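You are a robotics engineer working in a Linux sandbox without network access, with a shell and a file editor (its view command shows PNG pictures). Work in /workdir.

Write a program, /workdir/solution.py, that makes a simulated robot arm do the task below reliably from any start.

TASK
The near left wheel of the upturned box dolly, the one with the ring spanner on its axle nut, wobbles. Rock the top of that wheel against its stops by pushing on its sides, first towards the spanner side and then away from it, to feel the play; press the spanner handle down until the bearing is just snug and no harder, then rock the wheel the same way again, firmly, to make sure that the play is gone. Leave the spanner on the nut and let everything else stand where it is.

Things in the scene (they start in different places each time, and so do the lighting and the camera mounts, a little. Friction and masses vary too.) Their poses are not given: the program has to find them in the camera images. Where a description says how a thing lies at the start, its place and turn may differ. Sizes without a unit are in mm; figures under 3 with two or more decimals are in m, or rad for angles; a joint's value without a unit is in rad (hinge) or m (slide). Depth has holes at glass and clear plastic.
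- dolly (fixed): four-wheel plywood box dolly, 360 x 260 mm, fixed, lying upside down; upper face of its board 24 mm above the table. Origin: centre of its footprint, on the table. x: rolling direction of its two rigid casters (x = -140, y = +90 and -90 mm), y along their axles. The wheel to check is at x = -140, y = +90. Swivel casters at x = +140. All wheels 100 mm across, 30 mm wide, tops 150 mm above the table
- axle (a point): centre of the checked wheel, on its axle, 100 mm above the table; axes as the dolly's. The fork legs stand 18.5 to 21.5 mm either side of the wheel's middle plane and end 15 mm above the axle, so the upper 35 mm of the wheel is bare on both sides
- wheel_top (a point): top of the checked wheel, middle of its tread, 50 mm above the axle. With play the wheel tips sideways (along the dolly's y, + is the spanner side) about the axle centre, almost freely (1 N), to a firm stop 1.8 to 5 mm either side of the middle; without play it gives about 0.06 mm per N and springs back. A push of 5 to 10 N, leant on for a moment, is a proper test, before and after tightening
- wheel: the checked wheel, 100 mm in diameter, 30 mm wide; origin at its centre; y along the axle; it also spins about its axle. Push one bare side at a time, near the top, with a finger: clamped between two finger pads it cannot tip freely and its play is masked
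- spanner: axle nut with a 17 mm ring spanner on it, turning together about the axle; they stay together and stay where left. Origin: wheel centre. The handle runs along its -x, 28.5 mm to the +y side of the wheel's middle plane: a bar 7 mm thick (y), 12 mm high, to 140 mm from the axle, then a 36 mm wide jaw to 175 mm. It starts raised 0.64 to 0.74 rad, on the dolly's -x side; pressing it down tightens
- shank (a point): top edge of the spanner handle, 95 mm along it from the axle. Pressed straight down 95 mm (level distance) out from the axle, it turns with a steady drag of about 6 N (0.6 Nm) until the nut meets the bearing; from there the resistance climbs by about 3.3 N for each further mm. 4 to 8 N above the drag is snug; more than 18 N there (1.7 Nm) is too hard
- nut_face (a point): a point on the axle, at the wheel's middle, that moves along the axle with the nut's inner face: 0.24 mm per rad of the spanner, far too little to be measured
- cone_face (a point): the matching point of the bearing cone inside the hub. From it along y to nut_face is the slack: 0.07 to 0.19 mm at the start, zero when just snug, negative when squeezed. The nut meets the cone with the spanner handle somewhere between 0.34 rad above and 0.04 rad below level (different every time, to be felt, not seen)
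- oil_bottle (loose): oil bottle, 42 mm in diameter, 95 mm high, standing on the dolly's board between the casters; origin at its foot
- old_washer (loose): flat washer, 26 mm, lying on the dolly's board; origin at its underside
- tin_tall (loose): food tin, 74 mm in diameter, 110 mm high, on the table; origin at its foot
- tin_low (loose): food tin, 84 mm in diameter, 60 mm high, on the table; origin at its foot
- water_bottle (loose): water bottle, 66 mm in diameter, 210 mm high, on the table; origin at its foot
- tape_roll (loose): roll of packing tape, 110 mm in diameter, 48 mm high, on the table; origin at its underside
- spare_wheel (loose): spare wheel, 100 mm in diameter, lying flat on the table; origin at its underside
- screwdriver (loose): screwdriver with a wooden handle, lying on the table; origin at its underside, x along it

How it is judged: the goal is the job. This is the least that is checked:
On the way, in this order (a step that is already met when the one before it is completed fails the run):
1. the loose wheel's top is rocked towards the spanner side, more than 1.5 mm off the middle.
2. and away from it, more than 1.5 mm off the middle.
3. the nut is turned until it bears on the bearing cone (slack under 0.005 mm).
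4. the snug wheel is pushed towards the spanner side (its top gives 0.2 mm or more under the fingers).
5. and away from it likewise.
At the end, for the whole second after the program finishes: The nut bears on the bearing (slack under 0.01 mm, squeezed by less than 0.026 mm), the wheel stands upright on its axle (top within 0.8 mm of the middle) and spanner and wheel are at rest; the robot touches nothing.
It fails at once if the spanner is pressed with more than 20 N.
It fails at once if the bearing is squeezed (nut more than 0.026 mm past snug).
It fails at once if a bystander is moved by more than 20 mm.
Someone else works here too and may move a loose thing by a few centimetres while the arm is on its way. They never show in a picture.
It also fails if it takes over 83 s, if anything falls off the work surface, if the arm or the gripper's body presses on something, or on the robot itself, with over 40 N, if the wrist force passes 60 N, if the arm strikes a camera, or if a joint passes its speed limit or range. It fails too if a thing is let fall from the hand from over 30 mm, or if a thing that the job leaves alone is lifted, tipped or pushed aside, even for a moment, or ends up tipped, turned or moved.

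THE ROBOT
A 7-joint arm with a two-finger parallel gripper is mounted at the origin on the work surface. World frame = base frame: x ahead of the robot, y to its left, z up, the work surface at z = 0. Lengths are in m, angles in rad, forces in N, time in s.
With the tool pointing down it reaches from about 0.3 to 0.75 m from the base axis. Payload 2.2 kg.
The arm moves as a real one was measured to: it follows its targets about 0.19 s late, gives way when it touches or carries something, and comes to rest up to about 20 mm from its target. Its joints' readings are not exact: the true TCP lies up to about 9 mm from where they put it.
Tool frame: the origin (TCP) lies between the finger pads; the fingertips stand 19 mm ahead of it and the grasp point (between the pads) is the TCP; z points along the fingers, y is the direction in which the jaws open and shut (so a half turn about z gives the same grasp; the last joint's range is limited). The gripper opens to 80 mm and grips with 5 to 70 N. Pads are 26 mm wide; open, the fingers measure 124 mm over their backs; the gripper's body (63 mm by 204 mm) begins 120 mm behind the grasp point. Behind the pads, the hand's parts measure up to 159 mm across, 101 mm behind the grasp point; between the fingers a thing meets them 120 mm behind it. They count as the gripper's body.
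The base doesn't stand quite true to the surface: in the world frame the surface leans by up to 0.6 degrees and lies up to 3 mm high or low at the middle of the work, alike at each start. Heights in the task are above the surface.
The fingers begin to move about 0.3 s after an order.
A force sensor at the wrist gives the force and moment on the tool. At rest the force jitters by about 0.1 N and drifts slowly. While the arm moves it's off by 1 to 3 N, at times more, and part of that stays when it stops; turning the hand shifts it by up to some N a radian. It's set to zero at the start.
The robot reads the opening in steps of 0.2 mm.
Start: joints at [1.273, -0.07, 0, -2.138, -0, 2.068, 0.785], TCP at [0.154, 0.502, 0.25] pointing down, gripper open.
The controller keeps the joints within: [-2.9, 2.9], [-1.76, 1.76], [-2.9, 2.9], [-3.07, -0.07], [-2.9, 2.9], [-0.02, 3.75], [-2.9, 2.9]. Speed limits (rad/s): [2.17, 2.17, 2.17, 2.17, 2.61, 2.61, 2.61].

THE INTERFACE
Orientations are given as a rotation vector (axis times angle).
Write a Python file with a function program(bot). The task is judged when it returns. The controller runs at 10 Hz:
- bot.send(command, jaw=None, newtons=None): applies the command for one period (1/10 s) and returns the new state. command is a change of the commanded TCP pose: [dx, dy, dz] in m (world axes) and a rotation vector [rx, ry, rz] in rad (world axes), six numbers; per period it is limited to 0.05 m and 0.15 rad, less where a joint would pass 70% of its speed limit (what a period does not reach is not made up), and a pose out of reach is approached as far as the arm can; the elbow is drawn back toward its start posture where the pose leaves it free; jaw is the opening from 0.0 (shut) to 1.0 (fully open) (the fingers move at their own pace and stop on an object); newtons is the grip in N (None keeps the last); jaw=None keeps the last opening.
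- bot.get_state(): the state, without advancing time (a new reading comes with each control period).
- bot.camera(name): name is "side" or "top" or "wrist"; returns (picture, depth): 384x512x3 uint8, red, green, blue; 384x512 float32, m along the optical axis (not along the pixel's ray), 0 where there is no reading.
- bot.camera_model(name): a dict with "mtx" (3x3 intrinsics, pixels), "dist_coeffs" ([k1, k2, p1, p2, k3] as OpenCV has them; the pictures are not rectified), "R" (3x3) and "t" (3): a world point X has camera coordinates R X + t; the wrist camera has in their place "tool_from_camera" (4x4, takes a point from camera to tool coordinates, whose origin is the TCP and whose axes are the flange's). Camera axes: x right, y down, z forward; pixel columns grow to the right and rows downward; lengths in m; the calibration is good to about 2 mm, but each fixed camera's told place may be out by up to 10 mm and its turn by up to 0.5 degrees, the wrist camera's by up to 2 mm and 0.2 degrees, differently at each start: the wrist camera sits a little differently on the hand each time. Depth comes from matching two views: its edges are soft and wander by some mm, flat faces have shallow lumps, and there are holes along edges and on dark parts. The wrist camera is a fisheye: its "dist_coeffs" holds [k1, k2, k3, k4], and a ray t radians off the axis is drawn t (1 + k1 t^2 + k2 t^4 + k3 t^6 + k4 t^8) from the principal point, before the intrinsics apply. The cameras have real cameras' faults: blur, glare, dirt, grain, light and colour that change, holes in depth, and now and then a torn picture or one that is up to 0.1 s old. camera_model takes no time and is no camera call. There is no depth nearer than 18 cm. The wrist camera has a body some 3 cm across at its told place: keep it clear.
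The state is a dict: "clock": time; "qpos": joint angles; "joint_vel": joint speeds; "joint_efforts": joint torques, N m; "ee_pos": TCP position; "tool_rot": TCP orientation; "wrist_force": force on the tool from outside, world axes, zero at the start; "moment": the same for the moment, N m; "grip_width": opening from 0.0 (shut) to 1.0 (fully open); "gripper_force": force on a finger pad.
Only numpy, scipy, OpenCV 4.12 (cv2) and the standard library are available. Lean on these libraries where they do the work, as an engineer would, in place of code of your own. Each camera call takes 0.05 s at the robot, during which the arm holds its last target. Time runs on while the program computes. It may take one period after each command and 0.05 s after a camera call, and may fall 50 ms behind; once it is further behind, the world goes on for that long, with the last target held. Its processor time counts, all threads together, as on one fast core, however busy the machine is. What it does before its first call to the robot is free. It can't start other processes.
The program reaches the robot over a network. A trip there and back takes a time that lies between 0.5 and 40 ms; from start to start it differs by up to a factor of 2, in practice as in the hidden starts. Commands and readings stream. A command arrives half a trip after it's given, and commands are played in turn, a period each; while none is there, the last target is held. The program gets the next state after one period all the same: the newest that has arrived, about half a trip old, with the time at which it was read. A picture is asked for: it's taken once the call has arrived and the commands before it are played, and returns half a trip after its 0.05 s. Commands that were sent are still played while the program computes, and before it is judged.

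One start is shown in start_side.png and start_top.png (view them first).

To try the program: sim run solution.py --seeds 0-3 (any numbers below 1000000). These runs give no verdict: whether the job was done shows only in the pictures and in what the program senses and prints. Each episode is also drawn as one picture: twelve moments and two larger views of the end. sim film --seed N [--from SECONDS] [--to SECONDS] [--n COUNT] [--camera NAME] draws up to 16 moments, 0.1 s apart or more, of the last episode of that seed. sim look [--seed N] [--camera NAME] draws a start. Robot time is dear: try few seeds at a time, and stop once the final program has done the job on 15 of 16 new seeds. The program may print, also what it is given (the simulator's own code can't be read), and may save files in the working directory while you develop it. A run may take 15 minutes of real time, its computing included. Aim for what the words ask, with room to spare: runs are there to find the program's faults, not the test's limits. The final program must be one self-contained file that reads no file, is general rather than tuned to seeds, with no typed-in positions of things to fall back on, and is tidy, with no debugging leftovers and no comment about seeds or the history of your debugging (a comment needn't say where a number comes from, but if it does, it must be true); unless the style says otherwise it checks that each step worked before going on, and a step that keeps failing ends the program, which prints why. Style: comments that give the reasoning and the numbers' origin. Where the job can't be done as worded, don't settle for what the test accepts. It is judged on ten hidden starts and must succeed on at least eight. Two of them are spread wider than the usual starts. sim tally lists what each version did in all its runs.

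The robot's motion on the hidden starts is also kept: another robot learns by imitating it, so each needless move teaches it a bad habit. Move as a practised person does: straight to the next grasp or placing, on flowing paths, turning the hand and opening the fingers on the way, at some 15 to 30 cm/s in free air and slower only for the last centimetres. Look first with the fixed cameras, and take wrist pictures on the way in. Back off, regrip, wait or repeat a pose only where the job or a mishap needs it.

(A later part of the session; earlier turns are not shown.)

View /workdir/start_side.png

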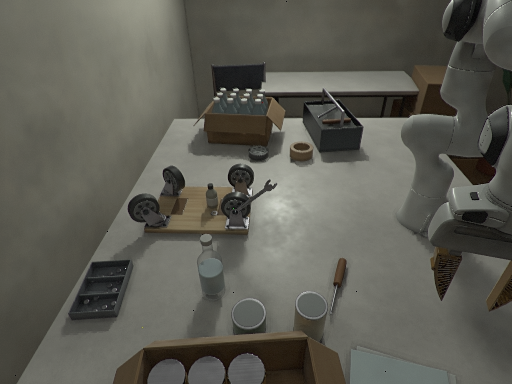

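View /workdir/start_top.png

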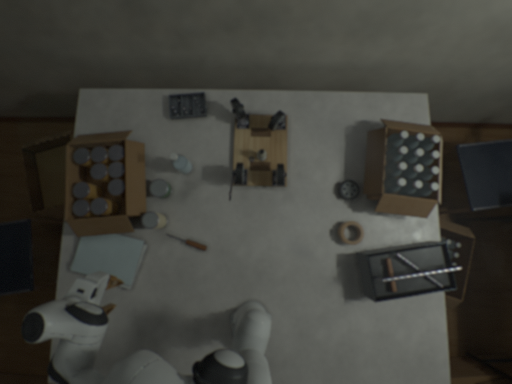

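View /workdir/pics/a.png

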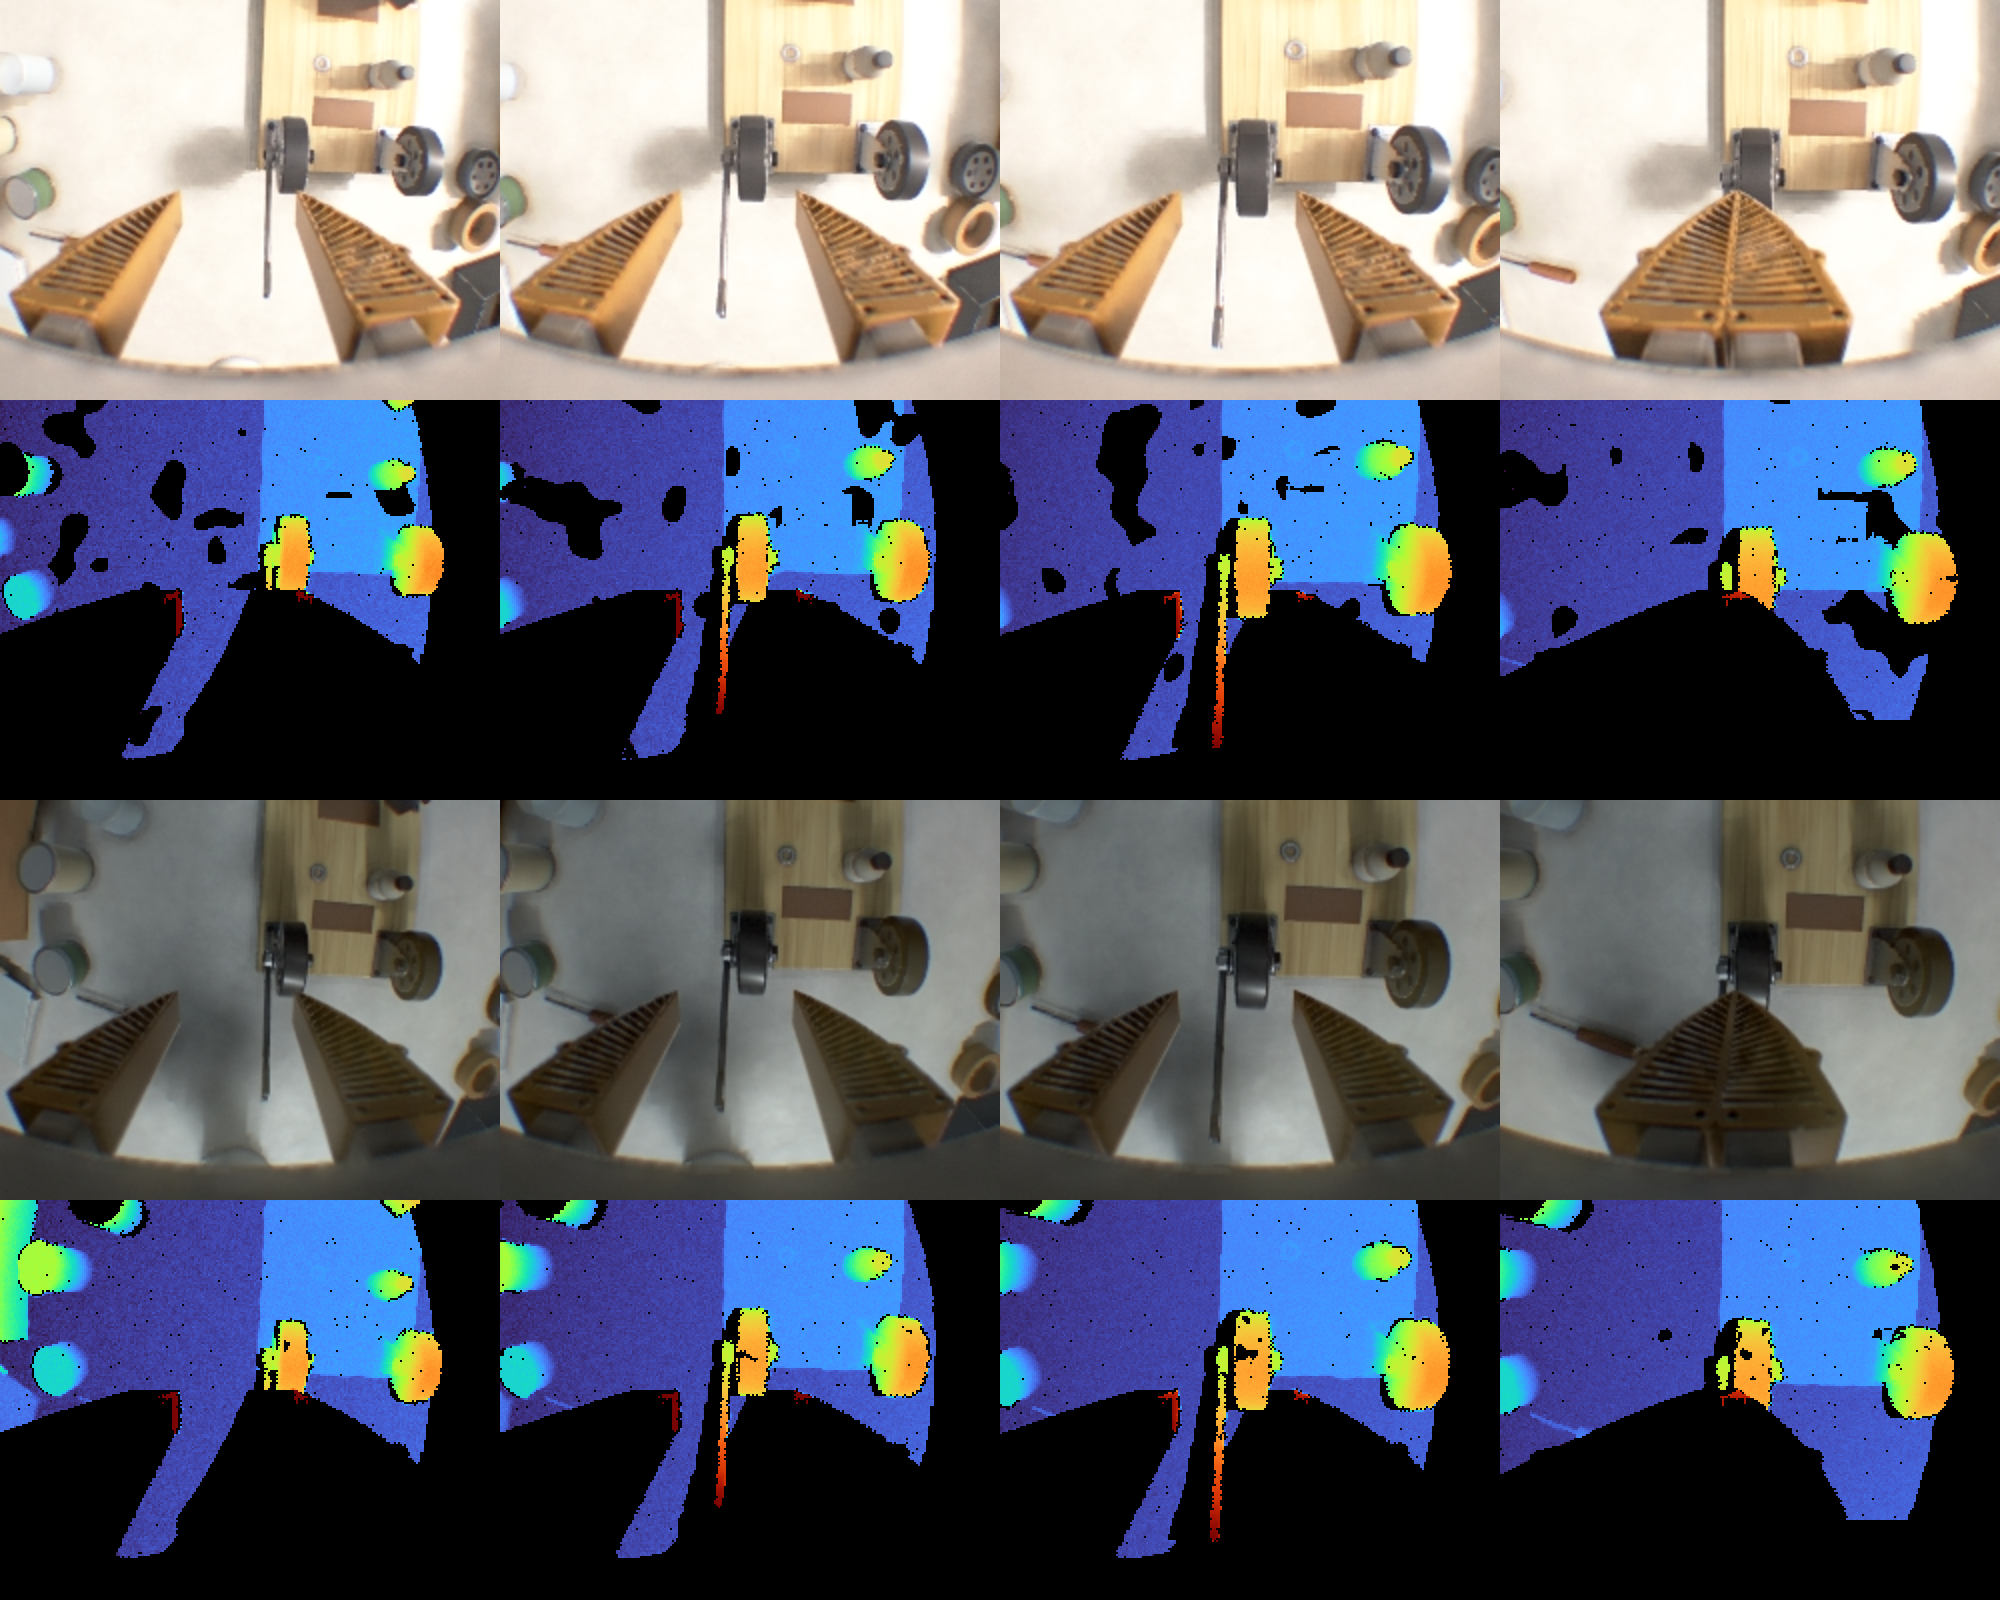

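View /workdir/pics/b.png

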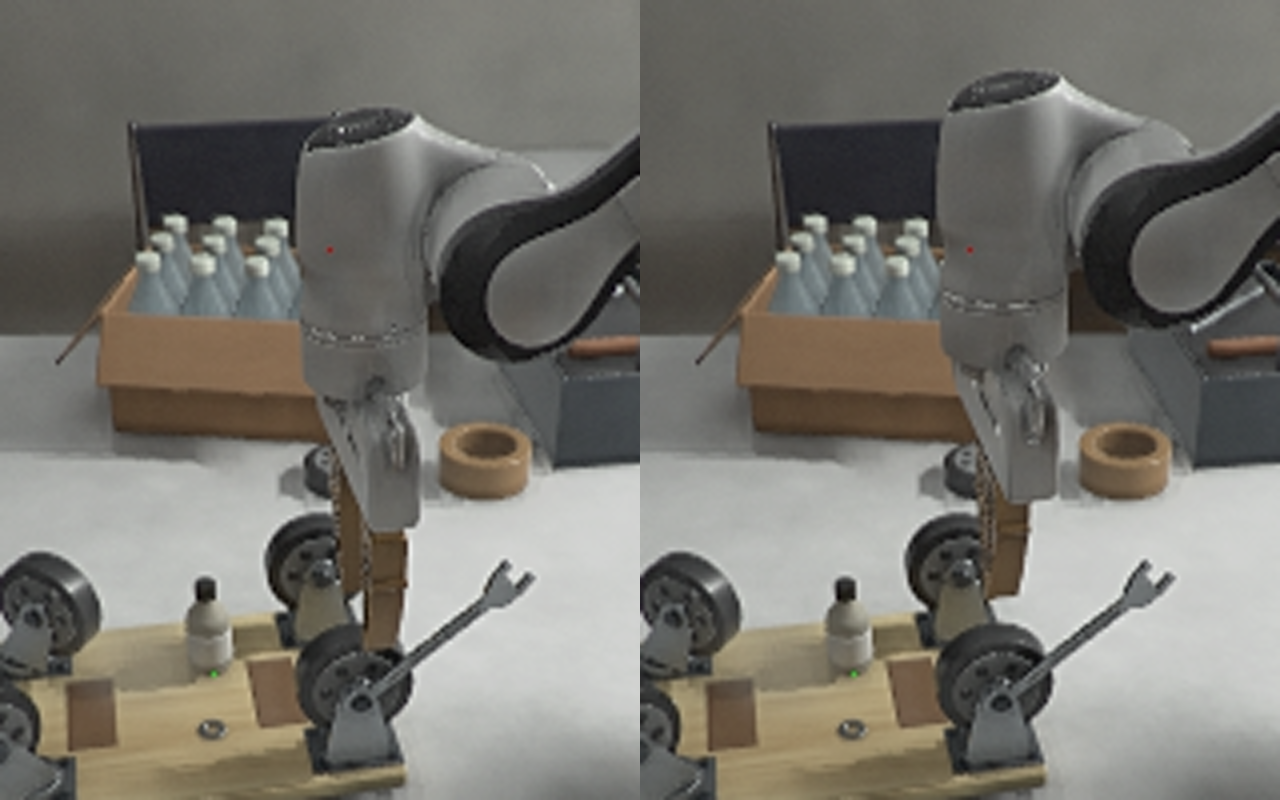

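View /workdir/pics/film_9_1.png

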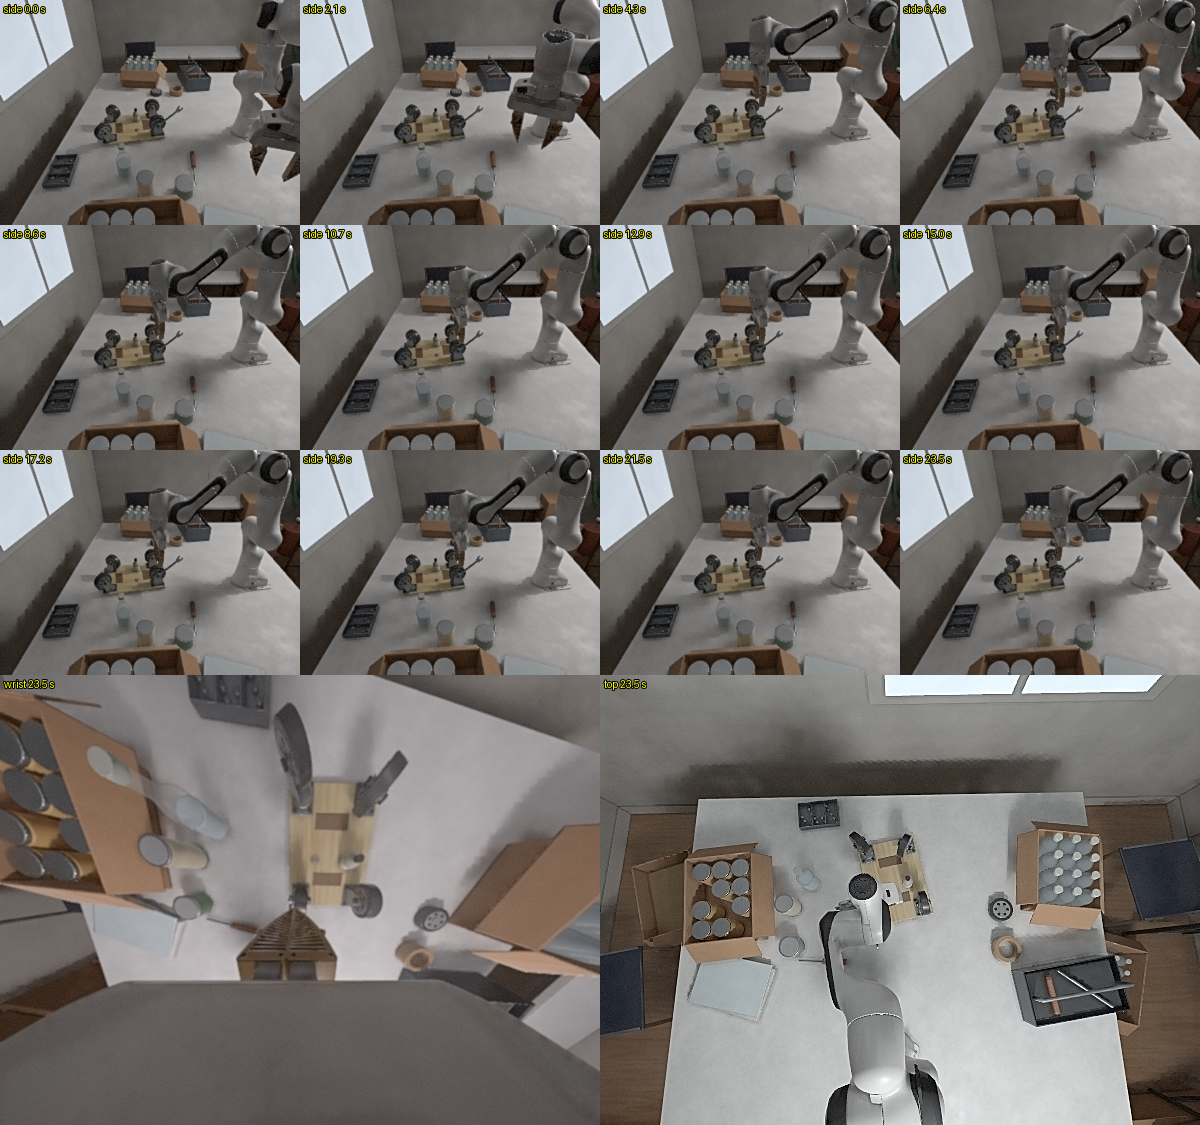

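```bash
cd /workdir; cat > solution.py <<'E'
import cv2
import numpy as np
from scipy.optimize import least_squares
from scipy.spatial.transform import Rotation

cv2.setNumThreads(1)

DT = 0.1
TIP = 0.019
FULL_OPENING = 0.080
START_POS = np.array([0.154, 0.502, 0.25])
START_YAW = 1.273

AXLE_HEIGHT = 0.100
WHEEL_RADIUS, WHEEL_WIDTH = 0.050, 0.030
HANDLE_Y, HANDLE_HALF_HEIGHT = 0.0285, 0.006
LEVER = 0.095

ROCK_HEIGHT = 0.035
ROCK_OPENING = 0.056
ROCK_FORCE = 8.0
SNUG_FORCE = 6.0
CELL = 0.008


class Failure(Exception):
    pass


def turn_z(angle):
    return Rotation.from_rotvec([0, 0, angle]).as_matrix()


def smoothstep(u):
    u = np.clip(u, 0, 1)
    return u * u * (3 - 2 * u)


class Camera:
    def __init__(self, bot, name, stride):
        self.bot, self.name, self.stride = bot, name, stride
        self.model = bot.camera_model(name)
        v, u = np.mgrid[0:384:stride, 0:512:stride]
        pixels = np.stack([u, v], -1).reshape(-1, 1, 2).astype(float)
        lens = cv2.fisheye if name == "wrist" else cv2
        xy = lens.undistortPoints(pixels, self.model["mtx"], self.model["dist_coeffs"])
        self.rays = np.c_[xy[:, 0], np.ones(len(xy))]

    def points(self):
        depth = self.bot.camera(self.name)[1][::self.stride, ::self.stride].ravel()
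        points = self.rays[depth > 0] * depth[depth > 0, None]
        if self.name == "wrist":
            mount = self.model["tool_from_camera"]
            return points @ mount[:3, :3].T + mount[:3, 3]
        return (points - self.model["t"]) @ self.model["R"]


def table_plane(points):
    low = points[np.abs(points[:, 2]) < 0.04][::5]
    basis = np.c_[low[:, :2], np.ones(len(low))]
    plane = np.array([0, 0, np.median(low[:, 2])])
    for tolerance in (0.02, 0.012, 0.008, 0.006):
        near = np.abs(low[:, 2] - basis @ plane) < tolerance
        plane = np.linalg.lstsq(basis[near], low[near, 2], rcond=None)[0]
    return plane


def search_dolly(points):
    cells = ((points[:, :2] - points[:, :2].min(0)) / CELL).astype(int)
    height = np.full(cells.max(0) + 1, -1.0)
    np.maximum.at(height, tuple(cells.T), points[:, 2])
    bands = ((-0.5, 0.013), (0.013, 0.04), (0.11, 0.165), (0.14, 0.25))
    layers = np.dstack([(height > lo) & (height <= hi) for lo, hi in bands]).astype(np.float32)
    half = 36
    layers = cv2.copyMakeBorder(layers, half, half, half, half, cv2.BORDER_CONSTANT)
    grid = np.mgrid[-half:half + 1, -half:half + 1] * CELL
    best_score, best_pose = -1.0, None
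    for yaw in np.arange(-1.2, 1.21, 0.1):
        x, y = np.tensordot(turn_z(-yaw)[:2, :2], grid, 1)
        board = (abs(x) < 0.18) & (abs(y) < 0.13)
        masks = (~board & (abs(x) < 0.21) & (abs(y) < 0.16), board,
                 (abs(x + 0.14) < 0.04) & (abs(abs(y) - 0.09) < 0.014),
                 (abs(x + 0.235) < 0.04) & (abs(y - 0.09 - HANDLE_Y) < 0.008))
        template = np.dstack([w * m / m.sum() for w, m in zip((1, 1, 1, 0.5), masks)])
        scores = cv2.matchTemplate(layers, template.astype(np.float32), cv2.TM_CCORR)
        cell = np.unravel_index(scores.argmax(), scores.shape)
        if scores[cell] > best_score:
            centre = np.r_[points[:, :2].min(0) + (np.array(cell) + 0.5) * CELL, 0]
            best_score = scores[cell]
            best_pose = np.r_[centre + turn_z(yaw) @ [-0.14, 0.09, AXLE_HEIGHT], yaw]
    return best_pose, best_score


def box_distance(*outside):
    outside = np.array(outside)
    return np.linalg.norm(np.maximum(outside, 0), axis=0) + np.minimum(outside.max(0), 0)


def caster_distance(points, pose):
    x, y, z = ((points - pose[:3]) @ turn_z(pose[3])).T
    across = np.abs(np.abs(y + 0.09) - 0.09)
    edge = 0.004
    wheels = box_distance(np.hypot(x, z) - WHEEL_RADIUS + edge, across - WHEEL_WIDTH / 2 + edge) - edge
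    forks = box_distance(np.abs(x) - 0.016 + 0.3 * (z - 0.015), np.abs(across - 0.02) - 0.0015, z - 0.015)
    along = -x * np.cos(0.69) + z * np.sin(0.69)
    above = x * np.sin(0.69) + z * np.cos(0.69)
    handle = box_distance(np.abs(along - 0.07) - 0.07, np.abs(above) - HANDLE_HALF_HEIGHT, np.abs(y - HANDLE_Y) - 0.0035)
    return np.minimum.reduce([wheels, forks, handle])


def fit_casters(points, pose):
    local = (points - pose[:3]) @ turn_z(pose[3])
    points = points[np.all((local > [-0.12, -0.23, -0.01]) & (local < [0.08, 0.06, 0.11]), axis=1)]
    for gate in (0.025, 0.008):
        near = points[np.abs(caster_distance(points, pose)) < gate]
        if len(near) < 80:
            return None
        near = near[::1 + len(near) // 1500]
        fit = least_squares(lambda p: caster_distance(near, p), pose, loss="soft_l1",
                            f_scale=0.002, x_scale=[1, 1, 1, 8], max_nfev=12)
        pose = fit.x
    return pose if np.median(np.abs(fit.fun)) < 0.003 else None


def find_wheel(bot):
    cameras = [Camera(bot, "top", 1), Camera(bot, "side", 2)]
    for _ in range(3):
        clouds = []
        for camera in cameras:
            points = camera.points()
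            points = points[np.all((points > [0.15, -0.65, -0.05]) & (points < [1.15, 0.65, 0.3]), axis=1)]
            plane = table_plane(points)
            points[:, 2] -= points[:, :2] @ plane[:2] + plane[2]
            clouds.append(points)
        guess, score = search_dolly(np.vstack(clouds))
        fits = [pose for pose in (fit_casters(c, guess) for c in clouds) if pose is not None]
        if score > 2.0 and fits:
            return np.mean(fits, axis=0)
    raise Failure("the fixed cameras do not show the dolly")


def wrist_fix(points, position, attitude, guess):
    points = points[(points[:, 2] > TIP + 0.006) | (np.abs(points[:, 0]) > 0.025)]
    points = points @ attitude.T + position
    local = (points - guess[:3]) @ turn_z(guess[3])
    near = np.linalg.norm(local[:, :2], axis=1) < 0.3
    on_board = (np.abs(local[:, 0] - 0.14) < 0.21) & (np.abs(local[:, 1] + 0.09) < 0.16)
    plane = table_plane(points[near & ~on_board])
    level = Rotation.from_rotvec([-plane[1], plane[0], 0]).as_matrix()
    return fit_casters((points[near] - position) @ level.T + position, guess)


class Arm:
    def __init__(self, bot):
        self.bot = bot
        self.state = bot.get_state()
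        self.target, self.yaw = START_POS.copy(), START_YAW
        self.wanted = [self.pos] * 3

    @property
    def pos(self):
        return np.array(self.state["ee_pos"])

    @property
    def attitude(self):
        return Rotation.from_rotvec(self.state["tool_rot"]).as_matrix()

    @property
    def tip(self):
        return self.pos + TIP * self.attitude[:, 2]

    @property
    def force(self):
        return np.array(self.state["wrist_force"])

    def step(self, move, turn=0.0, opening=None):
        jaw = None if opening is None else opening / FULL_OPENING
        self.state = self.bot.send(np.r_[move, 0, 0, turn], jaw=jaw, newtons=20)
        self.target = self.target + move
        self.yaw += turn

    def begin_path(self):
        self.wanted = [self.pos] * 3

    def track(self, wanted, yaw, opening=None):
        trim = 0.25 * (self.wanted[-3] - self.pos)
        self.step(wanted - self.wanted[-1] + np.clip(trim, -0.002, 0.002), yaw - self.yaw, opening)
        self.wanted = self.wanted[-2:] + [wanted]


def bezier(controls, top_speed, end_speed, braking):
    u = np.linspace(0, 1, 200)[:, None, None]
    curve = np.tile(np.array(controls, float), (200, 1, 1))
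    while curve.shape[1] > 1:
        curve = (1 - u) * curve[:, :-1] + u * curve[:, 1:]
    curve = curve[:, 0]
    length = np.r_[0, np.cumsum(np.linalg.norm(np.diff(curve, axis=0), axis=1))]
    done, speed, stations = 0.0, 0.0, []
    while done < length[-1]:
        speed = min(speed + 0.5 * DT, top_speed, end_speed + braking * (length[-1] - done))
        done += speed * DT
        stations.append(done)
    return np.column_stack([np.interp(stations, length, axis) for axis in curve.T])


class Job:
    def __init__(self, bot):
        self.bot = bot
        self.wrist = Camera(bot, "wrist", 2)
        self.pose = find_wheel(bot)
        self.arm = Arm(bot)

    @property
    def axes(self):
        return turn_z(self.pose[3])

    def world(self, x, y, z):
        return self.pose[:3] + self.axes @ [x, y, z + TIP]

    def local(self, point):
        return (point - self.pose[:3]) @ self.axes

    def approach(self):
        arm = self.arm
        start, goal, first = arm.pos, self.world(0, 0, ROCK_HEIGHT), self.pose.copy()
        lead = start + 0.3 * (goal - start)
        path = bezier([start, np.r_[lead[:2], 0.33], np.r_[goal[:2], 0.40], goal], 0.28, 0.02, 1.4)
        shift, fixes, shot = np.zeros(4), [], None
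        heights = [0.135, 0.095, 0.06, 0.035]
        arm.begin_path()
        for i, point in enumerate(path):
            shift += 0.4 * (self.pose - first - shift)
            yaw = START_YAW + (first[3] - START_YAW) * smoothstep((i + 1) / (0.65 * len(path)))
            arm.track(point + shift[:3], yaw + shift[3], ROCK_OPENING)
            if shot is not None:
                fix = wrist_fix(*shot, self.pose)
                shot = None
                print('fix', fix)
                if fix is not None:
                    fixes.append(fix)
                    self.pose = np.median(fixes, axis=0)
            elif heights and i > len(path) / 2 and arm.pos[2] - goal[2] < heights[0]:
                heights.pop(0)
                shot = self.wrist_picture()

    def wrist_picture(self):
        before = self.arm.state
        points = self.wrist.points()
        after = self.bot.get_state()
        share = np.clip(1 - 0.05 / max(after["clock"] - before["clock"], 0.05), 0, 1)
        position = (1 - share) * before["ee_pos"] + share * after["ee_pos"]
        return points, position, self.arm.attitude

    def push(self, side, zero):
        arm = self.arm
        direction = side * self.axes[:, 1]
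        leaning = []
        for _ in range(60):
            force = -(arm.force - zero) @ direction
            if force > ROCK_FORCE - 1:
                leaning.append((force, self.local(arm.tip)[1]))
                if len(leaning) >= 5:
                    print('push', side, np.mean(leaning[-3:], axis=0), self.local(arm.tip))
                    return np.mean(leaning[-3:], axis=0)
            speed = np.clip(0.004 * (ROCK_FORCE - force), -0.01, 0.025)
            arm.step(direction * speed * DT)
        raise Failure("no wheel")

    def rock(self):
        zero = self.arm.force
        towards = self.push(+1, zero)
        away = self.push(-1, zero)
        play = towards[1] - away[1] - (self.arm.state["grip_width"] * FULL_OPENING - WHEEL_WIDTH)
        print('play', play)
        self.pose[:3] += self.axes[:, 1] * (towards[1] + away[1]) / 2
        return play

    def on_handle(self, angle, along=LEVER):
        c, s = np.cos(angle), np.sin(angle)
        return self.world(-along * c + HANDLE_HALF_HEIGHT * s, HANDLE_Y, along * s + HANDLE_HALF_HEIGHT * c)

    def leave_wheel(self):
        arm = self.arm
        for _ in range(4):
            arm.step(self.axes[:, 1] * 0.004)

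    def to_handle(self):
        arm = self.arm
        goal = self.on_handle(0.84)
        path = bezier([arm.pos, self.world(0, 0, 0.11), goal + self.axes @ [0.025, 0, 0.025], goal], 0.10, 0.025, 2.0)
        arm.begin_path()
        yaw = arm.yaw
        for i, point in enumerate(path):
            arm.track(point, yaw + np.pi / 2 * np.clip((i - 2) / 11, 0, 1), 0.0 if i > 2 else None)
        print(len(path))

    def tighten(self):
        arm = self.arm
        zero = arm.force
        drags = []
        held = 0
        for _ in range(200):
            x, y, z = self.local(arm.tip)
            radius = np.hypot(x, z)
            outward = np.array([x, 0, z]) / radius
            onward = np.array([-z, 0, x]) / radius
            angle = np.arctan2(z, -x) - np.arcsin(HANDLE_HALF_HEIGHT / radius)
            felt = (arm.force - zero) @ self.axes
            press = -felt @ onward * radius / LEVER
            if 0.42 < angle < 0.58:
                drags.append(press)
            drag = np.median(drags) if drags else 6.0
            speed = np.clip(0.0018 * (drag + SNUG_FORCE - press), -0.01, 0.011)
            if angle > 0.42 and press < 9:
                speed = 0.025
            print('%.1f a %.3f r %.1f y %.1f press %.1f' % (arm.state['clock'], angle, radius * 1e3, y * 1e3, press), felt.round(1), round(felt @ outward, 1), self.local(arm.target).round(4))
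            if press > drag + SNUG_FORCE - 0.7:
                held += 1
                if held >= 3:
                    return angle
            if press > 16 or angle < -0.2:
                raise Failure("hard")
            move = onward * speed * DT
            move += outward * (0.1 * (LEVER - radius) + 0.0002 * felt @ outward)
            move[1] += 0.1 * (HANDLE_Y - y) + 0.0002 * felt[1]
            arm.step(self.axes @ move)
        raise Failure("slow")

    def to_wheel(self):
        arm = self.arm
        for _ in range(3):
            arm.step(np.array([0, 0, 0.005]))
        goal = self.world(0, 0, ROCK_HEIGHT)
        x, y, _ = self.local(arm.tip)
        path = bezier([arm.pos, self.world(x, y, 0.11), self.world(0, 0, 0.15), goal], 0.15, 0.02, 2.0)
        arm.begin_path()
        yaw = arm.yaw
        for i, point in enumerate(path):
            arm.track(point, yaw - np.pi / 2 * np.clip((i - 1) / 11, 0, 1), ROCK_OPENING if i > 2 else None)
        print(len(path))

    def withdraw(self):
        arm = self.arm
        path = bezier([arm.pos, self.world(0, 0, 0.05), self.world(0, 0, 0.11)], 0.15, 0.02, 4.0)
        arm.begin_path()
        for point in path:
            arm.track(point, arm.yaw)


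def program(bot):
    try:
        job = Job(bot)
        print(job.pose)
        job.approach()
        job.rock()
        job.leave_wheel()
        job.to_handle()
        job.tighten()
        job.to_wheel()
        job.rock()
        job.leave_wheel()
        job.withdraw()
    except Failure as reason:
        print("Stopped:", reason)
E
cat > wrap.py <<'E'

import pickle as _pk, time as _t, sys as _sys
np.set_printoptions(precision=4,suppress=True,linewidth=200)
_program=program
_J=[]
_init=Job.__init__
def _i(self,*a): _J.append(self); _init(self,*a)
Job.__init__=_i
class _B:
    def __init__(s,b): s.b=b; s.log=[]; s.pics=[]
    def __getattr__(s,n): return getattr(s.b,n)
    def send(s,c,jaw=None,newtons=None):
        st=s.b.send(c,jaw=jaw,newtons=newtons)
        f=_sys._getframe(1); names=[]
        while f and f.f_code.co_name!='program': names.append(f.f_code.co_name); f=f.f_back
        s.log.append(('/'.join(n for n in names[::-1] if n not in('step','track')),np.array(c),jaw,st,_J[-1].pose.copy())); return st
    def camera(s,n):
        a=s.b.get_state(); r=s.b.camera(n); s.pics.append((n,a,s.b.get_state(),r)); return r
def program(bot):
    b=_B(bot)
    try: _program(b)
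    finally:
        p=_J[-1].pose; tag='%d_%d'%(_t.time(),round(p[0]*1e4)); print('log',tag)
        _pk.dump(dict(log=b.log,pics=b.pics,M={n:bot.camera_model(n) for n in('top','side','wrist')}),open('data/r_%s.pkl'%tag,'wb'))
E
cat > show.py <<'E'
import pickle,sys,glob,numpy as np
from scipy.spatial.transform import Rotation as R
np.set_printoptions(precision=1,suppress=True,linewidth=200,formatter={'float':lambda x:'%6.1f'%x})
d=pickle.load(open(glob.glob('data/r_*%s*.pkl'%sys.argv[1])[-1],'rb'))
c=np.array([.154,.502,.25]);yaw=1.273;p=d['log'][-1][4];A=R.from_rotvec([0,0,p[3]]).as_matrix()
for n,cmd,j,s,_ in d['log']:
    c=c+cmd[:3];yaw+=cmd[5];r=R.from_rotvec(s['tool_rot'])
    tip=s['ee_pos']+.019*r.as_matrix()[:,2]
    e=(r*(R.from_euler('z',yaw)*R.from_euler('x',np.pi)).inv()).as_rotvec()@A
    if len(sys.argv)<3 or any(k in n for k in sys.argv[2:]):
        print('%5.2f %-12s'%(s['clock'],n[-12:]),'cmd',(c-[0,0,.019]-p[:3])@A*1e3,'tip',(tip-p[:3])@A*1e3,'rot',e*100,'F',s['wrist_force']@A,'%.1f'%(s['grip_width']*80))
E
cat solution.py wrap.py > dev.py; sim run dev.py --seeds 1
```

```text
seed 1: ran (29.91 s, 0.2 s of it while the program computed)
  peaks (forces smoothed over 0.04 s; joint_speed as a share of its limit): {'wrist_N': 11.37, 'joint_speed': 0.54}
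  printed:
    [0.5254 0.0589 0.0994 0.2186]
    fix [0.5339 0.0454 0.0989 0.1897]
    fix [0.5333 0.0454 0.099  0.1881]
    fix [0.5329 0.0456 0.0991 0.1906]
    fix [0.533  0.0461 0.099  0.1874]
    push 1 [7.5033 0.0184] [0.0028 0.0184 0.0338]
    push -1 [ 7.4046 -0.0169] [-0.0007 -0.0169  0.0334]
    play 0.009289495565843471
    16
    12.4 a 0.816 r 102.0 y 30.5 press 0.0 [0. 0. 0.] 0.0 [-0.0659  0.0281  0.1001]
    12.5 a 0.781 r 100.9 y 30.0 press -0.2 [-0.6  0.6  0.4] 0.7 [-0.0673  0.0279  0.0979]
    12.6 a 0.765 r 100.0 y 29.6 press 0.5 [0.3 1.  0.3] 0.0 [-0.0689  0.0279  0.0959]
    12.7 a 0.749 r 99.3 y 29.5 press 0.3 [-0.3  0.9  0.8] 0.8 [-0.0704  0.028   0.0939]
    12.8 a 0.727 r 98.5 y 29.6 press -0.1 [-0.5  0.4  0.4] 0.6 [-0.072   0.0281  0.0919]
    12.9 a 0.701 r 97.8 y 29.6 press 0.2 [0.3 0.4 0. ] -0.2 [-0.0736  0.028   0.09  ]
    13.0 a 0.695 r 97.1 y 29.6 press 2.0 [0.8 0.2 1.9] 0.7 [-0.0751  0.028   0.088 ]
    13.1 a 0.692 r 97.1 y 29.6 press 2.6 [1.  1.  2.5] 0.9 [-0.0768  0.028   0.0861]
    13.2 a 0.691 r 97.1 y 29.7 press 3.3 [1.  0.8 3.4] 1.5 [-0.0785  0.028   0.0843]
    13.3 a 0.689 r 97.1 y 29.7 press 4.3 [1.7 1.2 4.2] 1.6 [-0.0803  0.0281  0.0825]
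    13.4 a 0.688 r 97.1 y 29.7 press 5.0 [2.  1.3 4.8] 1.8 [-0.0821  0.0282  0.0808]
    13.5 a 0.686 r 97.1 y 29.7 press 5.7 [2.2 1.4 5.5] 2.1 [-0.0839  0.0283  0.0791]
    13.6 a 0.678 r 97.1 y 29.7 press 5.8 [2.6 1.  5.4] 1.7 [-0.0857  0.0285  0.0774]
    13.7 a 0.661 r 97.2 y 29.8 press 5.9 [2.9 0.9 5.1] 1.2 [-0.0875  0.0286  0.0756]
    13.8 a 0.639 r 97.2 y 29.9 press 5.9 [3.1 0.6 4.9] 0.8 [-0.0892  0.0286  0.0738]
    13.9 a 0.614 r 97.2 y 30.0 press 5.6 [ 2.8 -0.1  4.8] 0.9 [-0.0908  0.0286  0.0718]
    14.0 a 0.588 r 97.2 y 30.1 press 6.1 [ 3.1 -0.1  5.1] 0.6 [-0.0923  0.0285  0.0698]
    14.1 a 0.562 r 97.3 y 30.1 press 6.2 [ 2.9 -0.1  5.3] 0.8 [-0.0937  0.0283  0.0678]
    14.2 a 0.536 r 97.3 y 30.2 press 6.9 [ 3.4 -0.6  5.8] 0.5 [-0.0951  0.0281  0.0657]
    14.3 a 0.510 r 97.3 y 30.2 press 6.2 [2.7 0.  5.4] 0.6 [-0.0964  0.0278  0.0636]
    14.4 a 0.484 r 97.4 y 30.2 press 5.9 [ 2.6 -0.5  5.2] 0.5 [-0.0977  0.0276  0.0614]
    14.5 a 0.458 r 97.4 y 30.3 press 5.6 [2.7 0.1 4.7] -0.0 [-0.0989  0.0274  0.0592]
    14.6 a 0.432 r 97.5 y 30.2 press 5.6 [2.9 0.1 4.6] -0.4 [-0.0999  0.0272  0.0569]
    14.7 a 0.407 r 97.5 y 30.2 press 5.7 [ 3.1 -0.1  4.7] -0.6 [-0.1008  0.0271  0.0546]
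    14.8 a 0.383 r 97.6 y 30.2 press 5.9 [ 3.3 -0.2  4.8] -1.0 [-0.101   0.0269  0.0534]
    14.9 a 0.363 r 97.6 y 30.3 press 5.6 [3.3 0.2 4.5] -1.1 [-0.101   0.0266  0.0522]
    15.0 a 0.349 r 97.7 y 30.2 press 5.7 [3.1 0.5 4.7] -1.0 [-0.101   0.0265  0.051 ]
    15.1 a 0.338 r 97.7 y 30.2 press 5.7 [3.  0.2 4.7] -0.9 [-0.1011  0.0264  0.0498]
    15.2 a 0.330 r 97.7 y 30.2 press 5.2 [2.8 0.4 4.3] -1.0 [-0.1011  0.0263  0.0486]
    15.3 a 0.321 r 97.7 y 30.2 press 5.3 [2.9 0.8 4.4] -1.0 [-0.1011  0.0262  0.0474]
    15.4 a 0.313 r 97.7 y 30.2 press 5.6 [3.1 0.6 4.6] -1.2 [-0.101   0.0262  0.0462]
    15.5 a 0.305 r 97.7 y 30.2 press 5.6 [3.1 0.6 4.6] -1.2 [-0.101   0.0261  0.045 ]
    15.6 a 0.297 r 97.7 y 30.2 press 5.3 [2.8 0.8 4.4] -1.1 [-0.1009  0.0261  0.0438]
    15.7 a 0.289 r 97.8 y 30.2 press 5.2 [3.  1.  4.3] -1.3 [-0.1008  0.0261  0.0426]
    15.8 a 0.281 r 97.8 y 30.2 press 5.3 [2.9 1.1 4.4] -1.2 [-0.1007  0.0261  0.0414]
    15.9 a 0.272 r 97.7 y 30.3 press 5.2 [2.4 1.1 4.5] -0.8 [-0.1005  0.0261  0.0402]
    16.0 a 0.260 r 97.7 y 30.3 press 5.5 [2.2 0.9 4.9] -0.5 [-0.1005  0.0262  0.039 ]
    16.1 a 0.247 r 97.7 y 30.3 press 5.3 [1.7 0.8 4.9] -0.1 [-0.1005  0.0262  0.0378]
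    16.2 a 0.233 r 97.7 y 30.3 press 5.5 [1.9 1.  5. ] -0.3 [-0.1005  0.0262  0.0367]
    16.3 a 0.220 r 97.7 y 30.3 press 5.8 [2.  1.4 5.3] -0.5 [-0.1005  0.0262  0.0356]
    16.4 a 0.207 r 97.7 y 30.3 press 5.6 [1.9 1.3 5.2] -0.5 [-0.1005  0.0263  0.0344]
    16.5 a 0.194 r 97.7 y 30.3 press 5.5 [1.4 1.2 5.2] -0.1 [-0.1004  0.0264  0.0332]
    16.6 a 0.182 r 97.7 y 30.3 press 5.6 [1.4 1.4 5.3] -0.1 [-0.1004  0.0264  0.0321]
    16.7 a 0.169 r 97.7 y 30.3 press 5.9 [1.6 1.1 5.6] -0.3 [-0.1004  0.0265  0.031 ]
    16.8 a 0.157 r 97.7 y 30.3 press 5.6 [1.2 1.3 5.4] 0.0 [-0.1004  0.0266  0.0298]
    16.9 a 0.144 r 97.7 y 30.3 press 5.7 [1.5 1.3 5.4] -0.3 [-0.1003  0.0267  0.0287]
    17.0 a 0.132 r 97.7 y 30.3 press 6.1 [0.8 1.3 5.9] 0.3 [-0.1002  0.0267  0.0275]
    17.1 a 0.124 r 97.6 y 30.3 press 6.9 [0.6 1.4 6.7] 0.7 [-0.1002  0.0268  0.0265]
    17.2 a 0.121 r 97.5 y 30.3 press 7.2 [0.4 1.8 7.1] 0.9 [-0.1003  0.0269  0.0255]
    17.3 a 0.119 r 97.5 y 30.3 press 7.7 [0.4 1.5 7.5] 1.0 [-0.1004  0.0271  0.0247]
    17.4 a 0.116 r 97.5 y 30.3 press 8.0 [0.3 1.4 7.8] 1.1 [-0.1005  0.0272  0.0239]
    17.5 a 0.113 r 97.5 y 30.3 press 8.5 [0.3 1.6 8.4] 1.2 [-0.1006  0.0273  0.0232]
    17.6 a 0.111 r 97.5 y 30.3 press 8.9 [0.1 1.7 8.8] 1.4 [-0.1007  0.0275  0.0225]
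    17.7 a 0.109 r 97.5 y 30.3 press 9.1 [0.1 1.8 9. ] 1.5 [-0.1008  0.0276  0.022 ]
    17.8 a 0.107 r 97.4 y 30.4 press 9.4 [-0.   1.5  9.3] 1.6 [-0.1009  0.0278  0.0215]
    17.9 a 0.105 r 97.4 y 30.4 press 9.9 [-0.1  1.6  9.8] 1.8 [-0.1011  0.0279  0.021 ]
    18.0 a 0.104 r 97.4 y 30.4 press 9.9 [-0.3  1.4  9.9] 1.9 [-0.1013  0.028   0.0207]
    18.1 a 0.102 r 97.4 y 30.4 press 10.4 [-0.2  1.1 10.3] 1.9 [-0.1015  0.0281  0.0203]
    18.2 a 0.101 r 97.4 y 30.4 press 10.6 [-0.3  1.2 10.5] 2.0 [-0.1016  0.0282  0.02  ]
    18.3 a 0.100 r 97.4 y 30.5 press 10.6 [-0.4  1.1 10.5] 2.1 [-0.1018  0.0282  0.0198]
    18.4 a 0.098 r 97.4 y 30.5 press 10.7 [-0.2  1.  10.6] 1.9 [-0.102   0.0282  0.0196]
    18.5 a 0.097 r 97.4 y 30.5 press 11.1 [-0.6  1.2 11. ] 2.3 [-0.1022  0.0282  0.0194]
    18.6 a 0.096 r 97.4 y 30.5 press 11.1 [-0.5  1.2 11. ] 2.3 [-0.1025  0.0283  0.0192]
    18.7 a 0.095 r 97.4 y 30.5 press 11.2 [-0.3  0.9 11.1] 2.0 [-0.1027  0.0283  0.0191]
    18.8 a 0.095 r 97.4 y 30.5 press 11.3 [-0.6  1.  11.3] 2.3 [-0.1029  0.0283  0.019 ]
    18.9 a 0.094 r 97.4 y 30.5 press 11.5 [-0.5  0.9 11.5] 2.3 [-0.1031  0.0283  0.0189]
    19.0 a 0.093 r 97.4 y 30.5 press 11.6 [-0.4  1.  11.5] 2.1 [-0.1033  0.0283  0.0188]
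    20
    push 1 [7.4216 0.0155] [0.0051 0.0155 0.0357]
    push -1 [ 7.4941 -0.0155] [ 0.0028 -0.0155  0.0355]
    play 0.004736328761601367
    log 1799217990_5330
seed 1 drawn, picture: /workdir/pics/film_10_1.png
1 run
```

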